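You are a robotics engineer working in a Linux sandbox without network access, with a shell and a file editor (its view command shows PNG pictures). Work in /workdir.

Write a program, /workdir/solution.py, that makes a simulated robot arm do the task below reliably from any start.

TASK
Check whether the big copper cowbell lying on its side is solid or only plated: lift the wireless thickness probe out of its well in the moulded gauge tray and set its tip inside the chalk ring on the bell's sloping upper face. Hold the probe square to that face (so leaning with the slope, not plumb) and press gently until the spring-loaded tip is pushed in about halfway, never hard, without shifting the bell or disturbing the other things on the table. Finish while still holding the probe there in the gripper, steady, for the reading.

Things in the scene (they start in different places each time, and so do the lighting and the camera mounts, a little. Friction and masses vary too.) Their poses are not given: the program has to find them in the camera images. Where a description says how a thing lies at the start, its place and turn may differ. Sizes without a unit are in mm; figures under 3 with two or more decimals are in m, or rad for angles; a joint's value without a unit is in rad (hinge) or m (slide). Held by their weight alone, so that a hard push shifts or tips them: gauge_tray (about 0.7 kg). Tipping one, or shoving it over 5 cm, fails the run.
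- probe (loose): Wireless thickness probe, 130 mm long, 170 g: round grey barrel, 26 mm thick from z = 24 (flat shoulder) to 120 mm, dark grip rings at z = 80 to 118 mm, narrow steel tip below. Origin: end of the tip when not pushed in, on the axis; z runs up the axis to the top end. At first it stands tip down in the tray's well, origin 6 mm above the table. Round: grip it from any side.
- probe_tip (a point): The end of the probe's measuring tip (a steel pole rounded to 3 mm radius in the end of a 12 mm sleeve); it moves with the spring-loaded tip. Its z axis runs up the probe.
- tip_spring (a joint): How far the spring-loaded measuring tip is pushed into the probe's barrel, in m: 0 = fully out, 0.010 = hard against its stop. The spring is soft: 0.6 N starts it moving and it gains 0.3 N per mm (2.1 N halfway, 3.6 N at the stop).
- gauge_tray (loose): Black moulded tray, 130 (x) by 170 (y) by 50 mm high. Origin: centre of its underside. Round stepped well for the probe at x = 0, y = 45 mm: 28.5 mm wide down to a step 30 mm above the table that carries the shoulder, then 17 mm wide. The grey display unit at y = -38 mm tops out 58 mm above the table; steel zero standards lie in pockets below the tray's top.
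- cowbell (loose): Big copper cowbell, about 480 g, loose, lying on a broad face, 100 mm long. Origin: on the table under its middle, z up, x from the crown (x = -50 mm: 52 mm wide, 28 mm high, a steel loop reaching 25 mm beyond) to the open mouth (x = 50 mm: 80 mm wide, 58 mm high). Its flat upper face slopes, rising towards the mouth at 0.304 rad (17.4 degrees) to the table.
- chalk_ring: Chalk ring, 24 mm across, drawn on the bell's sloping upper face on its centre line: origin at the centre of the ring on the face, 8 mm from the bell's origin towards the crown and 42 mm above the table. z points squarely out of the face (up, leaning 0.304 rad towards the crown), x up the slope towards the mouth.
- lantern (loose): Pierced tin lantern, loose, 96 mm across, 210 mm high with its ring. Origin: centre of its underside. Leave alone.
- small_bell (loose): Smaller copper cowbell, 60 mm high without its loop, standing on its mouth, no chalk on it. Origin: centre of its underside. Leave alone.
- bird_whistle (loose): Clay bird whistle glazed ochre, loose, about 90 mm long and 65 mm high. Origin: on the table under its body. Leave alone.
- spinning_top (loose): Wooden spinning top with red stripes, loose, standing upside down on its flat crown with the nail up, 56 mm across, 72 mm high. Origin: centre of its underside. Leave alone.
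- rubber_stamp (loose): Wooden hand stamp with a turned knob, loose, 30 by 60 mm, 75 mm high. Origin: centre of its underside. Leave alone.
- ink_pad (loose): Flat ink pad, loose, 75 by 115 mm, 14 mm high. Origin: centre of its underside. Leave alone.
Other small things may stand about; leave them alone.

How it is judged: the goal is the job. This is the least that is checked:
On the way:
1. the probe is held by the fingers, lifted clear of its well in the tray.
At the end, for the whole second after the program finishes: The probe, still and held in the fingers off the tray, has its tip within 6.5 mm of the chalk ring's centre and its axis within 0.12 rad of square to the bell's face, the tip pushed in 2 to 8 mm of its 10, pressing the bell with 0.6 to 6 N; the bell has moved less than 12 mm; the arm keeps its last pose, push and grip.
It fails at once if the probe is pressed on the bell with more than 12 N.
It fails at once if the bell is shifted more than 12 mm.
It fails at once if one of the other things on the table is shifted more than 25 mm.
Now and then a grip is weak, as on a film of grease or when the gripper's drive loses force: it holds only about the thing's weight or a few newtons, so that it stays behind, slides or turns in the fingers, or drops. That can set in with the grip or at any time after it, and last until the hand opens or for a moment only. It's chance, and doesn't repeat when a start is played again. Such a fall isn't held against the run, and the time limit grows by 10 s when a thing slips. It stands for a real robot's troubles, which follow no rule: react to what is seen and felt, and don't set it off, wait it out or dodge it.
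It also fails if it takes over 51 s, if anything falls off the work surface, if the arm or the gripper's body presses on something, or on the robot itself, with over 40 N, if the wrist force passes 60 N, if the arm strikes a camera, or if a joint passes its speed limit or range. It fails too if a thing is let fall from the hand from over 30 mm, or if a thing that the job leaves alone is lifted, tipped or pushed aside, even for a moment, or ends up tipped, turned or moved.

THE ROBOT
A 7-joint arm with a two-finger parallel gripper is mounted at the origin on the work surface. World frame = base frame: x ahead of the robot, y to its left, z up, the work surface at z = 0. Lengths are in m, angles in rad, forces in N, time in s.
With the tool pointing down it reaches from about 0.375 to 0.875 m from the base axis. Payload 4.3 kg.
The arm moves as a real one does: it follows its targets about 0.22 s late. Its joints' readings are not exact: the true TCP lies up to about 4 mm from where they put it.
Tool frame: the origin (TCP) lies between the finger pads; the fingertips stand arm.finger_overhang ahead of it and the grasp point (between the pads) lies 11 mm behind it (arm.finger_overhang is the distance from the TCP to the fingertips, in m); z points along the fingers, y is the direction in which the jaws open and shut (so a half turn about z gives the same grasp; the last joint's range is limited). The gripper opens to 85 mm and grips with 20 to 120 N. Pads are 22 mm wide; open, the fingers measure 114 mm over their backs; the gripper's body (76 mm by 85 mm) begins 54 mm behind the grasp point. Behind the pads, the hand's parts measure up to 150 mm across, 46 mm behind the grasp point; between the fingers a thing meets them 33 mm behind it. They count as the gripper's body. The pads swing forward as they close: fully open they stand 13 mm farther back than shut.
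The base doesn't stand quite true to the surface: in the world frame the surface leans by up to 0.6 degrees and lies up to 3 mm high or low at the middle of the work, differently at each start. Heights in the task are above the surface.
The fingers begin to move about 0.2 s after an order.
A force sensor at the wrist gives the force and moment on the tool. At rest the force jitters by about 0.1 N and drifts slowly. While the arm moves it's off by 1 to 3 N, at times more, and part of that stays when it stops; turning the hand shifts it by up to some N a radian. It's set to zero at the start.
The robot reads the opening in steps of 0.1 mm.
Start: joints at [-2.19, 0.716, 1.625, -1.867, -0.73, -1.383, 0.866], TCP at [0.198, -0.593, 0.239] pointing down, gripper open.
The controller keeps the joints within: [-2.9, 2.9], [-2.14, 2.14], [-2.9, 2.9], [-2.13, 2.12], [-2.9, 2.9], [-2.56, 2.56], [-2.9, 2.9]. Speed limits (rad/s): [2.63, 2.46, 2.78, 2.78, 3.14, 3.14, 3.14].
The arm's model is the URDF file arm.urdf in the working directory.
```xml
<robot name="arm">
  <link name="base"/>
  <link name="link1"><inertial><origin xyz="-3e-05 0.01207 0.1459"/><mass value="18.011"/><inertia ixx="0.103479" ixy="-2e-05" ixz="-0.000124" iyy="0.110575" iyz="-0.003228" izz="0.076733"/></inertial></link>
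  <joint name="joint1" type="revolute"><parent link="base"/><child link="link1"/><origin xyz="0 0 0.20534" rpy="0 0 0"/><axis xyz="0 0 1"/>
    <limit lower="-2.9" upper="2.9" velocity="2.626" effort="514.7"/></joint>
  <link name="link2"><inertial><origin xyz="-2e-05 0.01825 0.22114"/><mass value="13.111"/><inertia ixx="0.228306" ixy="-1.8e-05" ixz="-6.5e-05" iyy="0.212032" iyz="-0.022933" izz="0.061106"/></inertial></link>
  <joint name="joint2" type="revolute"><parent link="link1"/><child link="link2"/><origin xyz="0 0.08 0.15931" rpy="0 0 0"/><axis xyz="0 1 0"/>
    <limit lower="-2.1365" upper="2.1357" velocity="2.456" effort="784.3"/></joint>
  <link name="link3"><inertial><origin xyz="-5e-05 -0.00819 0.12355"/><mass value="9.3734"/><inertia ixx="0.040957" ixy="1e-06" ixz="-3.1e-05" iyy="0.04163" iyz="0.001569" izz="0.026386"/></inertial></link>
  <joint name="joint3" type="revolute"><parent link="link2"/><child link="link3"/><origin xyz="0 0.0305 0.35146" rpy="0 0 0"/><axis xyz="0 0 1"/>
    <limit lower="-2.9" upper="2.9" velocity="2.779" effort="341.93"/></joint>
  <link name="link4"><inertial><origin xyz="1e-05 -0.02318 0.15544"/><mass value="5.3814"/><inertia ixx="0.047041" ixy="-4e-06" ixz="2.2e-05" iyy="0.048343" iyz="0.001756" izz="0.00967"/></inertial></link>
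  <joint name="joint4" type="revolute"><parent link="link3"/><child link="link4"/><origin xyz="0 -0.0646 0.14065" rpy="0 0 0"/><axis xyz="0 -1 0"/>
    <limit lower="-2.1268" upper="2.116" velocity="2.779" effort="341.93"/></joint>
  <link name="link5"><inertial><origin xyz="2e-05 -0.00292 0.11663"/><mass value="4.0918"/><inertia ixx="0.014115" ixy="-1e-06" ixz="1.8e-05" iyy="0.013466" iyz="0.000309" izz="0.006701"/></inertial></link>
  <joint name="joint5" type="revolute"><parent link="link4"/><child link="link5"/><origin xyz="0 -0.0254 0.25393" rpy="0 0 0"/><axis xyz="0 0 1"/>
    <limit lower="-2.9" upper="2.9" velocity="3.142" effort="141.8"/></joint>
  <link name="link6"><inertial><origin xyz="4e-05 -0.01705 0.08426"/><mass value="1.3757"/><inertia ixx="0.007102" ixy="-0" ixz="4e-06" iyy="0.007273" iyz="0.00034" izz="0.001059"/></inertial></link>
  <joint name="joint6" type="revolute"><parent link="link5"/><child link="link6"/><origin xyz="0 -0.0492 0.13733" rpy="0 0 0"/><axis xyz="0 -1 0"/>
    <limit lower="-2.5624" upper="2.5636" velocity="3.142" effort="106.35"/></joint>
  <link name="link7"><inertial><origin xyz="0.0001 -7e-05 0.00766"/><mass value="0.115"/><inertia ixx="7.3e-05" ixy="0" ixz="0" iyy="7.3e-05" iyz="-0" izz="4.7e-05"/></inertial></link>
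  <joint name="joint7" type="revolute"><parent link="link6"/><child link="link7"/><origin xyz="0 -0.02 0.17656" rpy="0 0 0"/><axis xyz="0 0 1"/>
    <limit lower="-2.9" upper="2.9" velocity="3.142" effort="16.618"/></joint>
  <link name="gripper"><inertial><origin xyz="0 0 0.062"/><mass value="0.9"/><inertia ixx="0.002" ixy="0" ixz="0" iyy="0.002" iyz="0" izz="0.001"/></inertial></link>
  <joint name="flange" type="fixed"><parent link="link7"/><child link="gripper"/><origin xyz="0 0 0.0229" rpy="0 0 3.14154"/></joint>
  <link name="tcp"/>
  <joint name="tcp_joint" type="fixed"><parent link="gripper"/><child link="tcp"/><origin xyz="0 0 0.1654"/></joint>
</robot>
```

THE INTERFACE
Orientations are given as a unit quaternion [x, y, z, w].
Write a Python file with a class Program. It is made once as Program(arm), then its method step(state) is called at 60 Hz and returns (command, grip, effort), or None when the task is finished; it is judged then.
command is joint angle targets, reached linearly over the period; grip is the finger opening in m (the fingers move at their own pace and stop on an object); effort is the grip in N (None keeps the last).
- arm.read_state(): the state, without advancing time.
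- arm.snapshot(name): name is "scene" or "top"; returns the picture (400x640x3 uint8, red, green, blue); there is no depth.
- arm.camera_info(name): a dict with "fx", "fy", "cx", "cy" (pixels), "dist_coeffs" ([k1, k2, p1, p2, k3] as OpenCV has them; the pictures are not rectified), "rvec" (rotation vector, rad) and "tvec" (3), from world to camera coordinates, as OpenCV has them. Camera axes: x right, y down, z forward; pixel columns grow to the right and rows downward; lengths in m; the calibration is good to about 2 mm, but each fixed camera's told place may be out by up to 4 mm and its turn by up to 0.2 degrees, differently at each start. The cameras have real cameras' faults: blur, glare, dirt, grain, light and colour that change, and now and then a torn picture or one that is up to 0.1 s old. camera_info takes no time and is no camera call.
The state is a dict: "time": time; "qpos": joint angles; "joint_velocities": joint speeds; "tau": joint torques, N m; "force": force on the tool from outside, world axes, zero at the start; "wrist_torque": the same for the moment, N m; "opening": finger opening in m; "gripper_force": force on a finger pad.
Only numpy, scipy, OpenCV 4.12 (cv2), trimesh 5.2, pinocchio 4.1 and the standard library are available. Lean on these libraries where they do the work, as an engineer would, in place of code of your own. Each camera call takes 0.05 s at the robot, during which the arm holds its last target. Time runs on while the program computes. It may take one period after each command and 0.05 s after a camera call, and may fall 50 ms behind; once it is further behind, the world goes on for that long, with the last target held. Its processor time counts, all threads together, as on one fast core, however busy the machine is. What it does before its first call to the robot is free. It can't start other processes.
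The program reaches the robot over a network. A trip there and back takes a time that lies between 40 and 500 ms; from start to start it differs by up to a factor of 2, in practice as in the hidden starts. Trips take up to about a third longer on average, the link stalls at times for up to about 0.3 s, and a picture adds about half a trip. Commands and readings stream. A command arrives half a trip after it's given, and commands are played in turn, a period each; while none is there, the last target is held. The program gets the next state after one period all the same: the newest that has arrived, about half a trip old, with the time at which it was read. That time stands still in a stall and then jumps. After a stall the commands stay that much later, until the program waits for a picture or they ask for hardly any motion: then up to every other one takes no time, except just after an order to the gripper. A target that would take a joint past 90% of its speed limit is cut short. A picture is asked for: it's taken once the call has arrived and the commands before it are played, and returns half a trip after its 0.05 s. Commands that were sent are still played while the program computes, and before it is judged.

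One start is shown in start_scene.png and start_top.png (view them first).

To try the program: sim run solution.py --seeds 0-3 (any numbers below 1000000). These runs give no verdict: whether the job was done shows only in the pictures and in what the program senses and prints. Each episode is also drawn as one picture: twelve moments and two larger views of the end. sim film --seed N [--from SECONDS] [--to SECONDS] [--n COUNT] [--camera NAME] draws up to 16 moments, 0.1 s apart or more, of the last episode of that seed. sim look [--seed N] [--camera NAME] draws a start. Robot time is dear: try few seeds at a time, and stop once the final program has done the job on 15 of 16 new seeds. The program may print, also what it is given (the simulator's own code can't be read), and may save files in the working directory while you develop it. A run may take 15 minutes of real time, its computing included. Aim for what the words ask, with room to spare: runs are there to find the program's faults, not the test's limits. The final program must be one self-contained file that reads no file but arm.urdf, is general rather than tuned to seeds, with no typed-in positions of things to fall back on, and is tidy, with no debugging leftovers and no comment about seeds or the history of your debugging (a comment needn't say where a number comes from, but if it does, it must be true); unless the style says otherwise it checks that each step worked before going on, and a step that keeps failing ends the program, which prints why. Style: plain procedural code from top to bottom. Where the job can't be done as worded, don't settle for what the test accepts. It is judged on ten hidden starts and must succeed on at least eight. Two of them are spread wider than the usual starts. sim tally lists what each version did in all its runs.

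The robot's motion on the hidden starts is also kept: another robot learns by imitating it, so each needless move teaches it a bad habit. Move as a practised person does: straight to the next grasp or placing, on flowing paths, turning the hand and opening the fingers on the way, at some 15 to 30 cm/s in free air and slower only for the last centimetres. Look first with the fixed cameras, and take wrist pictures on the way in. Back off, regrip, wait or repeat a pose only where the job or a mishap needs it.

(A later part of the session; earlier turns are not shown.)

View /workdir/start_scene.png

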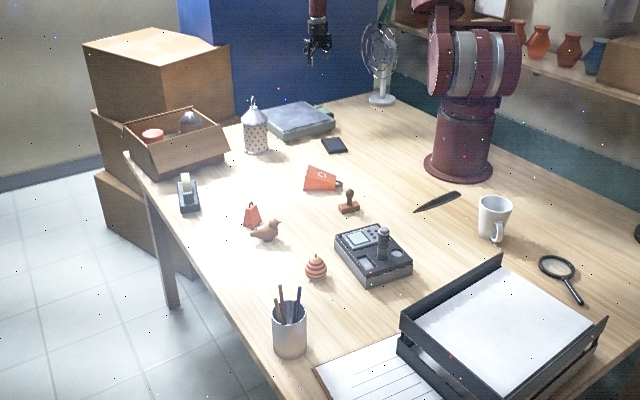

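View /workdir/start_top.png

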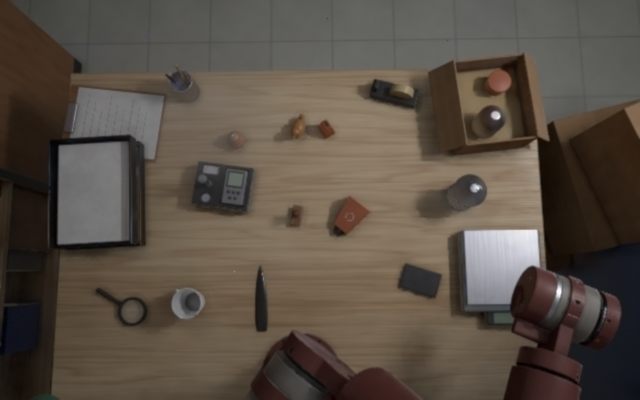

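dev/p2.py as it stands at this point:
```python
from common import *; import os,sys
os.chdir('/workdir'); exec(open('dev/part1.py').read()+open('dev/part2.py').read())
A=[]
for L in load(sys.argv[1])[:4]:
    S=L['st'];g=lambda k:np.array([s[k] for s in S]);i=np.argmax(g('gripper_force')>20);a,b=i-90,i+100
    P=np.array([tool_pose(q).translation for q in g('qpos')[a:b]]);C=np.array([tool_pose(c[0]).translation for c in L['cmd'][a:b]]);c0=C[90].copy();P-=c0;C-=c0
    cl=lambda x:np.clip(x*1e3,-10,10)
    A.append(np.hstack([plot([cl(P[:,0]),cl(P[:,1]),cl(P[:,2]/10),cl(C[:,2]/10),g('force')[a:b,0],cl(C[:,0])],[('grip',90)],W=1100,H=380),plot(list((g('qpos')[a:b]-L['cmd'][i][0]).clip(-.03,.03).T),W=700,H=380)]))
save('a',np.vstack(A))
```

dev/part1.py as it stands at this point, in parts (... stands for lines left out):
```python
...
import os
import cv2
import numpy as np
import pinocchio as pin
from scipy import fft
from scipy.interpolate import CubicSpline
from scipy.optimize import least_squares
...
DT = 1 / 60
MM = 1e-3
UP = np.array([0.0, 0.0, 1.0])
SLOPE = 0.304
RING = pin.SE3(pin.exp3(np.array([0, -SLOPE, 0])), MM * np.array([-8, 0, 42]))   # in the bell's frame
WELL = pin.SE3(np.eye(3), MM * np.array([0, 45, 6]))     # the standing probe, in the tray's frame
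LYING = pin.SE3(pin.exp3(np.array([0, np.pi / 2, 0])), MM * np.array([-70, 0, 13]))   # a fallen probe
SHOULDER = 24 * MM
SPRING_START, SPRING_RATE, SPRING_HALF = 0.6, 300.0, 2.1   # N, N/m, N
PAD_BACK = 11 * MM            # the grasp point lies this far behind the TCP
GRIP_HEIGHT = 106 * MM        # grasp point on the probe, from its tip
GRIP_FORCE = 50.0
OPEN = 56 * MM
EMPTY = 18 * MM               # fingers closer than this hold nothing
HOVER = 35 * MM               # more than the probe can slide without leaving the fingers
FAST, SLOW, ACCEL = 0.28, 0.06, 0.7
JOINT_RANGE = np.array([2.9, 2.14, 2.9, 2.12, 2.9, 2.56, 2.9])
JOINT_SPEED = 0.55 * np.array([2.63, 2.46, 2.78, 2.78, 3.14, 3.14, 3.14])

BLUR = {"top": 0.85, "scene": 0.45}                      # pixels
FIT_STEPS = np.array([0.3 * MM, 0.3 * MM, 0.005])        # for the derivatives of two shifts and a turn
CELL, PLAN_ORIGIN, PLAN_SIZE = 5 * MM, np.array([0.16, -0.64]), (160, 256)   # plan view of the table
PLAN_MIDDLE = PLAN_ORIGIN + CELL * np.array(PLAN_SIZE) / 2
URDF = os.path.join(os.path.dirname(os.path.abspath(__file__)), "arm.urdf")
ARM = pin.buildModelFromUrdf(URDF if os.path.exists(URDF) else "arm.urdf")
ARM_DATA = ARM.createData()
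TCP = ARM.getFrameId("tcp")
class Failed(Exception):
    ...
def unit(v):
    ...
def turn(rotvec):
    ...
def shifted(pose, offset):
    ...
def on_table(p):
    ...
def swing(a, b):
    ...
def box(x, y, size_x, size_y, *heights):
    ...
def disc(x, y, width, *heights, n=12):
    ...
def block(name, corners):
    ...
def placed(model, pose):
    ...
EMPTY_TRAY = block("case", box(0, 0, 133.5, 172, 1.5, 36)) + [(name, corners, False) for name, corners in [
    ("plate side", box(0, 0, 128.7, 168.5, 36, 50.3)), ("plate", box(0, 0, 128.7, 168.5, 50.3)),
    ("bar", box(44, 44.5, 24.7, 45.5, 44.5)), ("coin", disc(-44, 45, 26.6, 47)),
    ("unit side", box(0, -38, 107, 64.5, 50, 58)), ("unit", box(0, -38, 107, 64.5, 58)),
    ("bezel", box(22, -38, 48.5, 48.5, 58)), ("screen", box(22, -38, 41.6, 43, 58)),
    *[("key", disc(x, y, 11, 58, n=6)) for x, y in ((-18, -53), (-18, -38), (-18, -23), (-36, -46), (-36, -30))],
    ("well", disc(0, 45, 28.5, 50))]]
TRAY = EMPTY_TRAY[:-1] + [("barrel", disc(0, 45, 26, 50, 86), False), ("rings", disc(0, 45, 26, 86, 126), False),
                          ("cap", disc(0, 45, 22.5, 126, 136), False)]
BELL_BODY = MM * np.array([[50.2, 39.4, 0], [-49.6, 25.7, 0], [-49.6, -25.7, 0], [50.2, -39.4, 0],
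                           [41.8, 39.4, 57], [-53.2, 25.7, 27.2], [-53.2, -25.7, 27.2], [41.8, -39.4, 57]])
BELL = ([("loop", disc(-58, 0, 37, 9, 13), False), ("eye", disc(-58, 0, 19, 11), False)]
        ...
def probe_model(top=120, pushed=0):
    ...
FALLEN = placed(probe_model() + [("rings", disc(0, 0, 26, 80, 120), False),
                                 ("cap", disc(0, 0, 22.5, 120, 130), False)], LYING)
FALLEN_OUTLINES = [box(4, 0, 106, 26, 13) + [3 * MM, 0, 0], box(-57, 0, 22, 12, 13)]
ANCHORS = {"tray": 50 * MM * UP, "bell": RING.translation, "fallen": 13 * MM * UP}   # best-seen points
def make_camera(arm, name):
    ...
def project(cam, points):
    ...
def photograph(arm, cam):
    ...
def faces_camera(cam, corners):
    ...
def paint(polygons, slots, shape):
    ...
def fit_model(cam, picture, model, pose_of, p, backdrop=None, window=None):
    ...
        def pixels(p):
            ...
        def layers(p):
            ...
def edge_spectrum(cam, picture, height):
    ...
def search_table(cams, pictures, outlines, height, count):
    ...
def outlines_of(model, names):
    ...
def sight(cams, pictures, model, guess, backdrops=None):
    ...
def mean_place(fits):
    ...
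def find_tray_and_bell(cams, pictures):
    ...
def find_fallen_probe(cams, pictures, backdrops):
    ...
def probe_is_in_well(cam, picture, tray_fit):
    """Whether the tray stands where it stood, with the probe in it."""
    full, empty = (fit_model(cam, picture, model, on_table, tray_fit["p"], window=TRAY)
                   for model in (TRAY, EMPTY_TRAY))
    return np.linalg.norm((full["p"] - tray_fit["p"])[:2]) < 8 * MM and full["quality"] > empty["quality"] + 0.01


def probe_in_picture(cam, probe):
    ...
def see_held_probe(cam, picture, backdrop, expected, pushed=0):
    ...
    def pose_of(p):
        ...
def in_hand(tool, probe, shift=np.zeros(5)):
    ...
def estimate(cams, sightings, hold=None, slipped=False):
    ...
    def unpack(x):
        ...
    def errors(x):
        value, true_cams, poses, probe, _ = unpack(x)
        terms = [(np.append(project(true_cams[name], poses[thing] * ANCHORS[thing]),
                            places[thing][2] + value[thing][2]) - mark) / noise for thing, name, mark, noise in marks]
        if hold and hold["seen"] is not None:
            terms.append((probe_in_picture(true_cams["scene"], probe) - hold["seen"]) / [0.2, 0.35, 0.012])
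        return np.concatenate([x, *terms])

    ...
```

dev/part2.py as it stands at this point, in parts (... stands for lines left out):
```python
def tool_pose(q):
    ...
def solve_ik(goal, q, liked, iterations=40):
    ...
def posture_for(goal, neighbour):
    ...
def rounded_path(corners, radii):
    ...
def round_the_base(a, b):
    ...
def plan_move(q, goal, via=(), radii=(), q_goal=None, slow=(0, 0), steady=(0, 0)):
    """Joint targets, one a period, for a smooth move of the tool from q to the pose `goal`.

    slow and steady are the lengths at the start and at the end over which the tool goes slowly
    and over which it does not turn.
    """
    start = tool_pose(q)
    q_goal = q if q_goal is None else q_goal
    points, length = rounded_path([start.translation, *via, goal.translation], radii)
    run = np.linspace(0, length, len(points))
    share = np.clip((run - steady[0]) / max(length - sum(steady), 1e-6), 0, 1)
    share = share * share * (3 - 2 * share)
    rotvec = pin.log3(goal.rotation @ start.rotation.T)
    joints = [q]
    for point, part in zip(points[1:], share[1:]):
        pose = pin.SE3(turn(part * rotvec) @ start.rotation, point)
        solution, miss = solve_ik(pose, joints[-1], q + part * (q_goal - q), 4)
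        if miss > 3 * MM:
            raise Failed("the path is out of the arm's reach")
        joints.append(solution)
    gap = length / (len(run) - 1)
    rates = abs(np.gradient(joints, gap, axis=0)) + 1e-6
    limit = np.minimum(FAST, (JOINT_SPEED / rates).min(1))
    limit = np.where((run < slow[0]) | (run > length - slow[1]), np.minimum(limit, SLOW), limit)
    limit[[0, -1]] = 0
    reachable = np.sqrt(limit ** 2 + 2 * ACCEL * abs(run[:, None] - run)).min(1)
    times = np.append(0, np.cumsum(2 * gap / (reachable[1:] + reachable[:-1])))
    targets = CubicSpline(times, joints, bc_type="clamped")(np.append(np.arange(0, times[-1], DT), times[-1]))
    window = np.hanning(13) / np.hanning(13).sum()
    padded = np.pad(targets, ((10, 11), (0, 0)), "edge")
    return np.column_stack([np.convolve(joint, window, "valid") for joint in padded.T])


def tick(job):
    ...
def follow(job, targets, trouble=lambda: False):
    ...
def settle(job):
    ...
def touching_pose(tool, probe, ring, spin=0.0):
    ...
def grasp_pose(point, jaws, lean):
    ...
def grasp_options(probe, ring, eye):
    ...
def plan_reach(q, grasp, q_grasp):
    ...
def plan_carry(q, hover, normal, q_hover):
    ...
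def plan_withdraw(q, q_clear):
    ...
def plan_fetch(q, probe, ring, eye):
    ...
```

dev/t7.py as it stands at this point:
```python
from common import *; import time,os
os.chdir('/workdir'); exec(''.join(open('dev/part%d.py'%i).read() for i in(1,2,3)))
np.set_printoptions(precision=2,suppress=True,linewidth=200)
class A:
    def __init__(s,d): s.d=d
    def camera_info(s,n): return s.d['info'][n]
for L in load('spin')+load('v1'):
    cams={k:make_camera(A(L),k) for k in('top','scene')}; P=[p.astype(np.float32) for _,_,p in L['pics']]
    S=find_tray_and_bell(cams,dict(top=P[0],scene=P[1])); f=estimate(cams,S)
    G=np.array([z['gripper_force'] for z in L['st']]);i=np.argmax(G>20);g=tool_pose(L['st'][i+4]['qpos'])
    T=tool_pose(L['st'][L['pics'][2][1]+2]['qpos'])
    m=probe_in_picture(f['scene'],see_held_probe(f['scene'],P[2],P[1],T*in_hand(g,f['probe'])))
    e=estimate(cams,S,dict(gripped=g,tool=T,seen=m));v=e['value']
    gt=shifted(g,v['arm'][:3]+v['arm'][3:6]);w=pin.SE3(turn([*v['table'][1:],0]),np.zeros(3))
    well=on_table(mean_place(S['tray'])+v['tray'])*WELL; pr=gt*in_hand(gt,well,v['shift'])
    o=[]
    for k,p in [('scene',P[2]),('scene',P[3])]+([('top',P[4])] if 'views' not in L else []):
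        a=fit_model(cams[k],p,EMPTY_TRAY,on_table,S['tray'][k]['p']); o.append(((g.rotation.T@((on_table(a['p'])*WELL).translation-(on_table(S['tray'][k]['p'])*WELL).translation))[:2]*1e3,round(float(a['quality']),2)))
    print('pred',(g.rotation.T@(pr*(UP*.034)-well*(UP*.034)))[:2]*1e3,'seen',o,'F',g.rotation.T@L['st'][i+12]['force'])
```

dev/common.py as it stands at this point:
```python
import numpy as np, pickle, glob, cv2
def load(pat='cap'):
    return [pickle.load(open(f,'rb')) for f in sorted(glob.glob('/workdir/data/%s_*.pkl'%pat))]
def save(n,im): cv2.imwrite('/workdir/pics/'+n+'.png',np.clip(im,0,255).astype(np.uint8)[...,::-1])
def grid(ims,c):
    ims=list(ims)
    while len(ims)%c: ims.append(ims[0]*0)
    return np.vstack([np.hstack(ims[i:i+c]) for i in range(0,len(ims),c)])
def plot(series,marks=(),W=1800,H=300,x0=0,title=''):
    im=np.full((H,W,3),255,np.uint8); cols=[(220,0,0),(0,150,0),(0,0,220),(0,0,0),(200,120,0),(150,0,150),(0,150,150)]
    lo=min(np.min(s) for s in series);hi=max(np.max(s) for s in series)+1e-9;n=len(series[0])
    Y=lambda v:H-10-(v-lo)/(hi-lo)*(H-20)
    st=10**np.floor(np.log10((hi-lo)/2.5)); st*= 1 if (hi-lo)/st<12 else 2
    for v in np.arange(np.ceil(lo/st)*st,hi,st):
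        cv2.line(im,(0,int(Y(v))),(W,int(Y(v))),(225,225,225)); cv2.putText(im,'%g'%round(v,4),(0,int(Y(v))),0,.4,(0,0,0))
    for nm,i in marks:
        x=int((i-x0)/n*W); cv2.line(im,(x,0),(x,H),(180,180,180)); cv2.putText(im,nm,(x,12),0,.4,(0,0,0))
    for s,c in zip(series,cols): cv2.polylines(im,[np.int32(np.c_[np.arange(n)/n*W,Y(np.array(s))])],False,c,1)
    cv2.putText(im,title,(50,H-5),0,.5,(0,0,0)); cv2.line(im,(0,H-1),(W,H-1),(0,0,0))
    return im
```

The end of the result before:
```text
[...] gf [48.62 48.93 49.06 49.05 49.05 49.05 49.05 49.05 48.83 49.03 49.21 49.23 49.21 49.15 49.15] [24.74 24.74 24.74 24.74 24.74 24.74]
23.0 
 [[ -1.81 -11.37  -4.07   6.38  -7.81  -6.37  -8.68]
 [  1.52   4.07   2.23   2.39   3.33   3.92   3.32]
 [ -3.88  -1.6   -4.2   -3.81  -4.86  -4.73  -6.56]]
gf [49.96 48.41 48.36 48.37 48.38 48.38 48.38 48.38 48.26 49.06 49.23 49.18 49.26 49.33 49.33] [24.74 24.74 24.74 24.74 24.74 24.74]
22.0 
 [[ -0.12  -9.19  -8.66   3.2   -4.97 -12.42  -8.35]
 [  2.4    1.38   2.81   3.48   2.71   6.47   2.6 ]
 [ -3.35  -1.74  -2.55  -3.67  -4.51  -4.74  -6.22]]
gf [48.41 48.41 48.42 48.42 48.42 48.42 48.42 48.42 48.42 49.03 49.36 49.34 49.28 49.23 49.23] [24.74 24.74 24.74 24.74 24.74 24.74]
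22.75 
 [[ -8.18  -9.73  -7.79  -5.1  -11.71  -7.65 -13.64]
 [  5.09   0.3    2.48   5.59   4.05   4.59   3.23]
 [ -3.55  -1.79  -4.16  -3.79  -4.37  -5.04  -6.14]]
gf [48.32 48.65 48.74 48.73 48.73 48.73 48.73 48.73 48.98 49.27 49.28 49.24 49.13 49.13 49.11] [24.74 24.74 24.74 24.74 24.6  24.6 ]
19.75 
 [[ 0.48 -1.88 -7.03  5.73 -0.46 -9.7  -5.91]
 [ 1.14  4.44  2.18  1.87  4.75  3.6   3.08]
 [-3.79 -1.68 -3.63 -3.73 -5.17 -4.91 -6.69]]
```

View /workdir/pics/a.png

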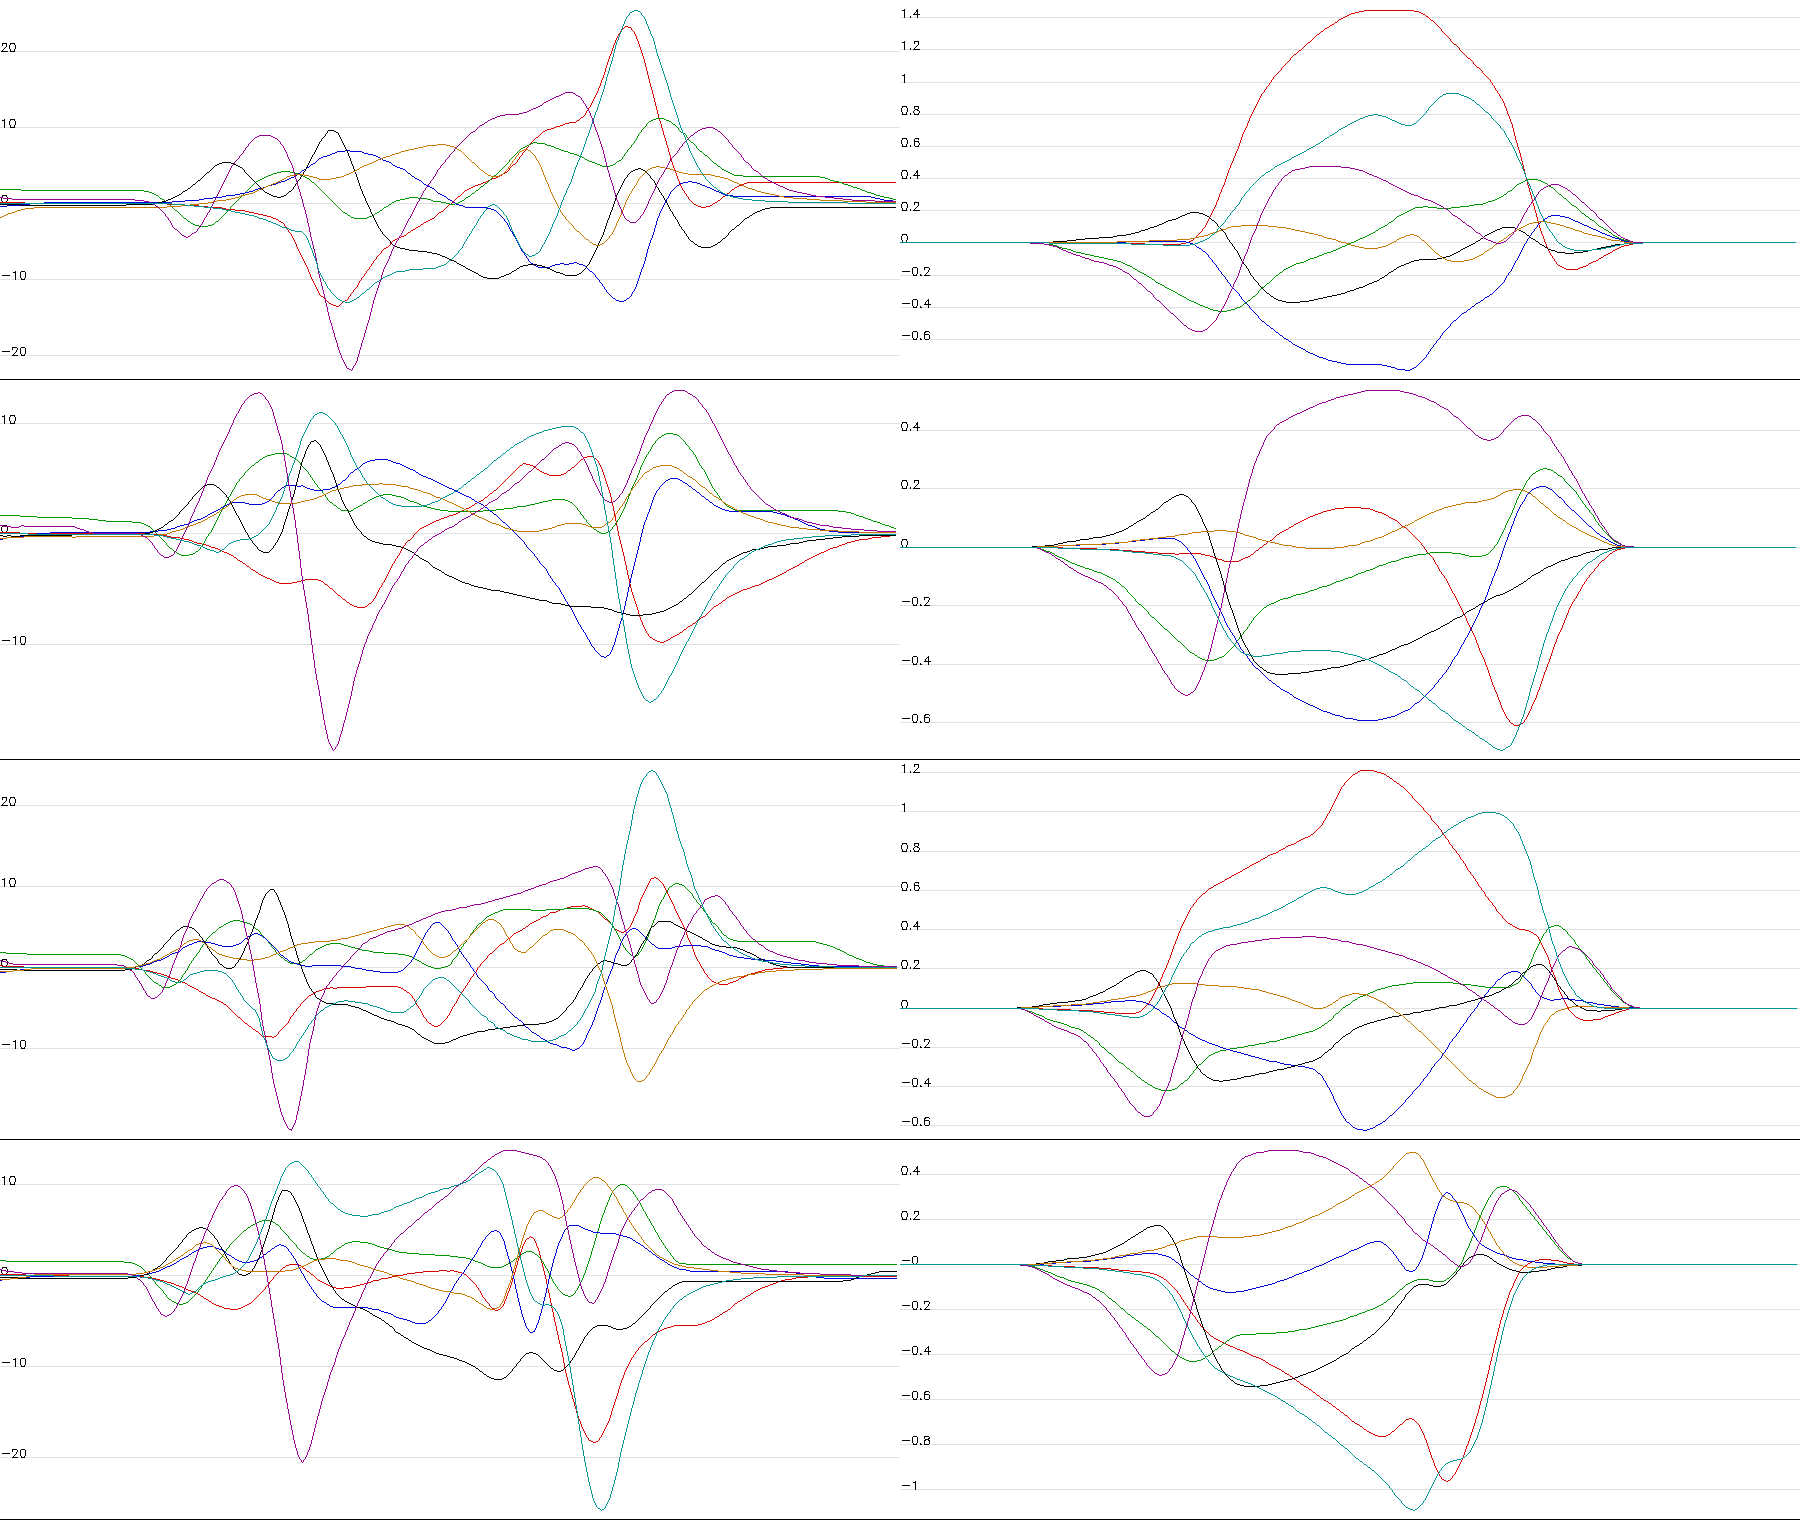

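```bash
cd /workdir/dev; cat > ed.py <<'E'
class F:
    def __init__(s,n): s.n='/workdir/dev/'+n; s.s=open(s.n).read()
    def rep(s,a,b):
        assert s.s.count(a)==1,(s.s.count(a),a)
        s.s=s.s.replace(a,b); open(s.n,'w').write(s.s)
E
python - <<'E'
from ed import F
a=F('part1.py');b=F('part2.py')
a.rep('JOINT_RANGE =','JOINT_STICK = 0.003           # rad by which friction holds a moving joint behind its target\nJOINT_RANGE =')
a.rep('[0.2, 0.35, 0.012]','[0.2, 0.35, 0.016]')
a.rep('full["quality"] > empty["quality"] + 0.01','full["quality"] > empty["quality"]')
b.rep('''    return np.column_stack([np.convolve(joint, window, "valid") for joint in padded.T])
''','''    targets = np.column_stack([np.convolve(joint, window, "valid") for joint in padded.T])
    targets[:-1] += JOINT_STICK * np.tanh(np.diff(targets, axis=0) / DT / 0.012)
    return targets
''')
E
cat >> logger.py <<'E'
_est=estimate
def estimate(cams,s,hold=None,slipped=False):
    r=_est(cams,s,hold,slipped)
    LOG.setdefault('est',[]).append(dict(i=len(LOG['st']),misfit=r['misfit'],value=r['value'],ring=r['ring'].homogeneous,probe=r['probe'].homogeneous,slipped=slipped,seen=hold and hold['seen'],sight=dict(s),scene=r['scene']))
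    return r
_press=press
def press(job,touch,normal):
    e=dict(i=len(LOG['st']),touch=touch.homogeneous,n=normal,held=job['held'].homogeneous); LOG.setdefault('press',[]).append(e); mark('press')
    r=yield from _press(job,touch,normal); e['j']=len(LOG['st']); e['ok']=r; mark('pressed'); return r
_see=see_held_probe
def see_held_probe(cam,pic,back,exp,pushed=0):
    r=_see(cam,pic,back,exp,pushed); LOG.setdefault('see',[]).append((len(LOG['pics'])-1,pushed,None if r is None else probe_in_picture(cam,r),probe_in_picture(cam,exp))); return r
E
cat > go.sh <<'E'
#!/bin/bash
# go.sh tag seeds [extra]
cd /workdir/dev; cat part1.py part2.py part3.py > ../solution.py
(cat ../solution.py logger.py $3; echo "TAG='$1'") > ../try.py; cd ..; sim run try.py --seeds $2 | grep -v -e drawn -e printed: | sed 's/peaks (.*limit)://'
E
chmod +x go.sh
cat > an.py <<'E'
from common import *; import os,sys
os.chdir('/workdir'); exec(''.join(open('dev/part%d.py'%i).read() for i in(1,2,3)))
np.set_printoptions(precision=2,suppress=True,linewidth=220)
class A:
    def __init__(s,d): s.d=d
    def camera_info(s,n): return s.d['info'][n]
B=[];C=[]
for fn in sorted(glob.glob('data/%s_*.pkl'%sys.argv[1])):
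    L=pickle.load(open(fn,'rb'));S=L['st']
    if not L.get('press') or 'j' not in L['press'][-1]: print(fn[-12:],'no press'); continue
    g=lambda k:np.array([s[k] for s in S]);p=L['press'][-1];i,j=p['i'],p['j'];n=p['n'];t0=p['touch'][:3,3]
    P=np.array([tool_pose(q).translation for q in g('qpos')[i:j]])-t0;h=P@n*1e3;f=g('force')[i:j]@n
    hc=np.array([(tool_pose(c[0]).translation-t0)@n for c in L['cmd'][i:j]])*1e3
    # knee from the shape of the trace only (free bias, step and slope)
    k=h<8;best=None
    for h0 in np.arange(h[-1]+1,7.5,.1):
        X=np.c_[np.ones(k.sum()),(h[k]<h0)*1.,np.maximum(h0-h[k],0)];c,r=np.linalg.lstsq(X,f[k],rcond=None)[:2]
        if len(r) and c[1]>.3 and(best is None or r[0]<best[0]): best=(r[0],h0,c)
    best=best or (0,99,0)
    cam=make_camera(A(L),'scene');e0=L['est'][0];s0=e0['sight'];end=L['pics'][-1][2].astype(np.float32);mv=[]
    for th,M in(('tray',EMPTY_TRAY),('bell',BELL)):
        mv.append(np.linalg.norm((fit_model(cam,end,M,on_table,s0[th]['scene']['p'])['p']-s0[th]['scene']['p'])[:2])*1e3 if 'scene' in s0[th] else -1)
    lat=P[-1]-n*(P[-1]@n)
    print(fn[-12:],'knee %.1f depth %.1f dF %.2f lat %.1f t %.1f'%(best[1],best[1]-h[-1],f[-8:].mean()-f[:12].mean(),np.linalg.norm(lat)*1e3,(j-i)/60),'misfit',np.array([e['misfit'] for e in L['est']]).round(1),'see',*[None if s[2] is None else s[2]-s[3] for s in L['see']],'moved',np.array(mv).round(1),'gf %.0f'%g('gripper_force')[-1],'bell',s0['bell'][list(s0['bell'])[0]]['p'])
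    B.append(plot([f-f[:12].mean(),h/10,hc/10],W=600,H=300,title=fn[-12:]))
    u,v=project(L['est'][-1]['scene'],L['est'][-1]['ring'][:3,3]).astype(int);C.append(cv2.resize(end[v-32:v+18,u-25:u+25],None,fx=8,fy=8,interpolation=cv2.INTER_CUBIC))
save('b',grid(B,3));save('c',grid(C,4))
E
./go.sh r1 20-31; OMP_NUM_THREADS=1 python an.py r1; python p2.py r1
```

View /workdir/pics/a.png

View /workdir/pics/b.png

View /workdir/pics/c.png

```text
seed 20: ran (11.52 s, 0.38 s of it while the program computed)
   {'wrist_N': 19.73, 'joint_speed': 0.55}
    done: the probe is held on the ring, its tip half in
    32507384.pkl
seed 21: ran (13.71 s, 0.38 s of it while the program computed)
   {'wrist_N': 15.73, 'joint_speed': 0.51}
    done: the probe is held on the ring, its tip half in
    94922973.pkl
seed 22: ran (11.64 s, 0.41 s of it while the program computed)
   {'wrist_N': 15.19, 'joint_speed': 0.5}
    done: the probe is held on the ring, its tip half in
    64908742.pkl
seed 23: ran (15.0 s, 0.46 s of it while the program computed)
   {'wrist_N': 17.1, 'joint_speed': 0.5}
    done: the probe is held on the ring, its tip half in
    44221225.pkl
seed 24: ran (11.67 s, 0.44 s of it while the program computed)
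   {'wrist_N': 19.41, 'joint_speed': 0.54}
    the held probe does not show in the picture: going by the grasp and by feel
    done: the probe is held on the ring, its tip half in
    52273762.pkl
seed 25: ran (13.83 s, 0.47 s of it while the program computed)
   {'wrist_N': 15.64, 'joint_speed': 0.51}
    done: the probe is held on the ring, its tip half in
    71769303.pkl
seed 26: ran (14.81 s, 0.48 s of it while the program computed)
   {'wrist_N': 18.36, 'joint_speed': 0.53}
    done: the probe is held on the ring, its tip half in
    50707814.pkl
seed 27: ran (12.03 s, 0.35 s of it while the program computed)
   {'wrist_N': 17.71, 'joint_speed': 0.46}
    done: the probe is held on the ring, its tip half in
    43554123.pkl
seed 28: ran (14.82 s, 0.4 s of it while the program computed)
   {'wrist_N': 17.77, 'joint_speed': 0.5}
    done: the probe is held on the ring, its tip half in
    37352897.pkl
seed 29: ran (14.69 s, 0.42 s of it while the program computed)
   {'wrist_N': 17.45, 'joint_speed': 0.53}
    done: the probe is held on the ring, its tip half in
    42146691.pkl
seed 30: ran (14.17 s, 0.39 s of it while the program computed)
   {'wrist_N': 17.38, 'joint_speed': 0.51}
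    done: the probe is held on the ring, its tip half in
    04461896.pkl
seed 31: ran (12.52 s, 0.44 s of it while the program computed)
   {'wrist_N': 15.26, 'joint_speed': 0.55}
    done: the probe is held on the ring, its tip half in
    78025124.pkl
12 run
32507384.pkl knee 0.6 depth 4.2 dF 2.13 lat 0.0 t 2.5 misfit [4.7 6.2] see [-0.06 -0.97  0.  ] [-0.13 -0.41  0.01] moved [2.5 0.3] gf 49 bell [0.5  0.2  0.68]
64908742.pkl knee 0.2 depth 4.0 dF 1.94 lat 0.0 t 2.5 misfit [3.3 3.8] see [ 0.44 -0.3   0.01] [ 0.15 -0.11 -0.  ] moved [3.  0.2] gf 52 bell [0.51 0.17 0.47]
94922973.pkl knee 2.2 depth 4.7 dF 2.17 lat 0.0 t 2.5 misfit [2.  3.7] see [ 0.8   0.27 -0.02] [ 0.    0.07 -0.02] moved [0.5 0.1] gf 50 bell [ 0.55 -0.15  5.75]
44221225.pkl knee 1.4 depth 3.9 dF 1.87 lat 0.2 t 2.9 misfit [13.  18.5] see [ 1.87 -0.45  0.01] [-0.09  0.01 -0.01] moved [1.3 0.1] gf 50 bell [ 0.54 -0.17  5.88]
52273762.pkl knee 1.0 depth 4.0 dF 2.01 lat 0.0 t 2.4 misfit [3.8 3.8] see None None None moved [3.  0.8] gf 49 bell [0.5 0.2 5.7]
43554123.pkl knee 3.4 depth 5.8 dF 1.99 lat 0.1 t 2.5 misfit [3.3 3.5] see [-0.35 -0.   -0.  ] [ 0.09 -0.6  -0.  ] moved [1.1 0.1] gf 49 bell [0.56 0.19 5.87]
71769303.pkl knee 0.6 depth 3.9 dF 2.06 lat 0.6 t 2.7 misfit [ 4.  12.3] see [ 1.97 -0.18 -0.04] [-0.09 -0.45  0.08] [-0.12 -0.57  0.04] moved [3.4 0.2] gf 49 bell [ 0.47 -0.25  0.39]
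50707814.pkl knee 0.6 depth 4.7 dF 2.11 lat 0.5 t 3.1 misfit [ 9.9 14.2] see [ 1.17 -0.63 -0.04] [0.14 0.12 0.  ] moved [1.5 0. ] gf 50 bell [ 0.56 -0.2   5.81]
37352897.pkl knee 0.0 depth 3.7 dF 1.93 lat 0.0 t 2.6 misfit [2.1 4.2] see [ 1.01 -0.7  -0.02] [ 0.21  0.05 -0.02] moved [1.5 0.2] gf 49 bell [ 0.47 -0.23  0.63]
42146691.pkl knee 1.9 depth 4.9 dF 1.84 lat 0.0 t 2.7 misfit [ 8.6 13.6] see [ 1.58  0.12 -0.03] [-0.11  0.17  0.  ] moved [1.3 0.1] gf 50 bell [ 0.49 -0.27  6.12]
78025124.pkl knee 1.4 depth 5.2 dF 1.94 lat 0.0 t 3.0 misfit [5.7 7.7] see [-1.   -0.78 -0.  ] [ 0.18 -0.01 -0.04] moved [1.7 0.1] gf 50 bell [0.58 0.16 5.83]
04461896.pkl knee 0.7 depth 3.8 dF 1.80 lat 0.4 t 2.8 misfit [ 8.3 11.2] see [ 1.26 -1.05 -0.  ] [ 0.44 -1.75  0.01] moved [2.  0.4] gf 49 bell [ 0.56 -0.16  5.75]
```

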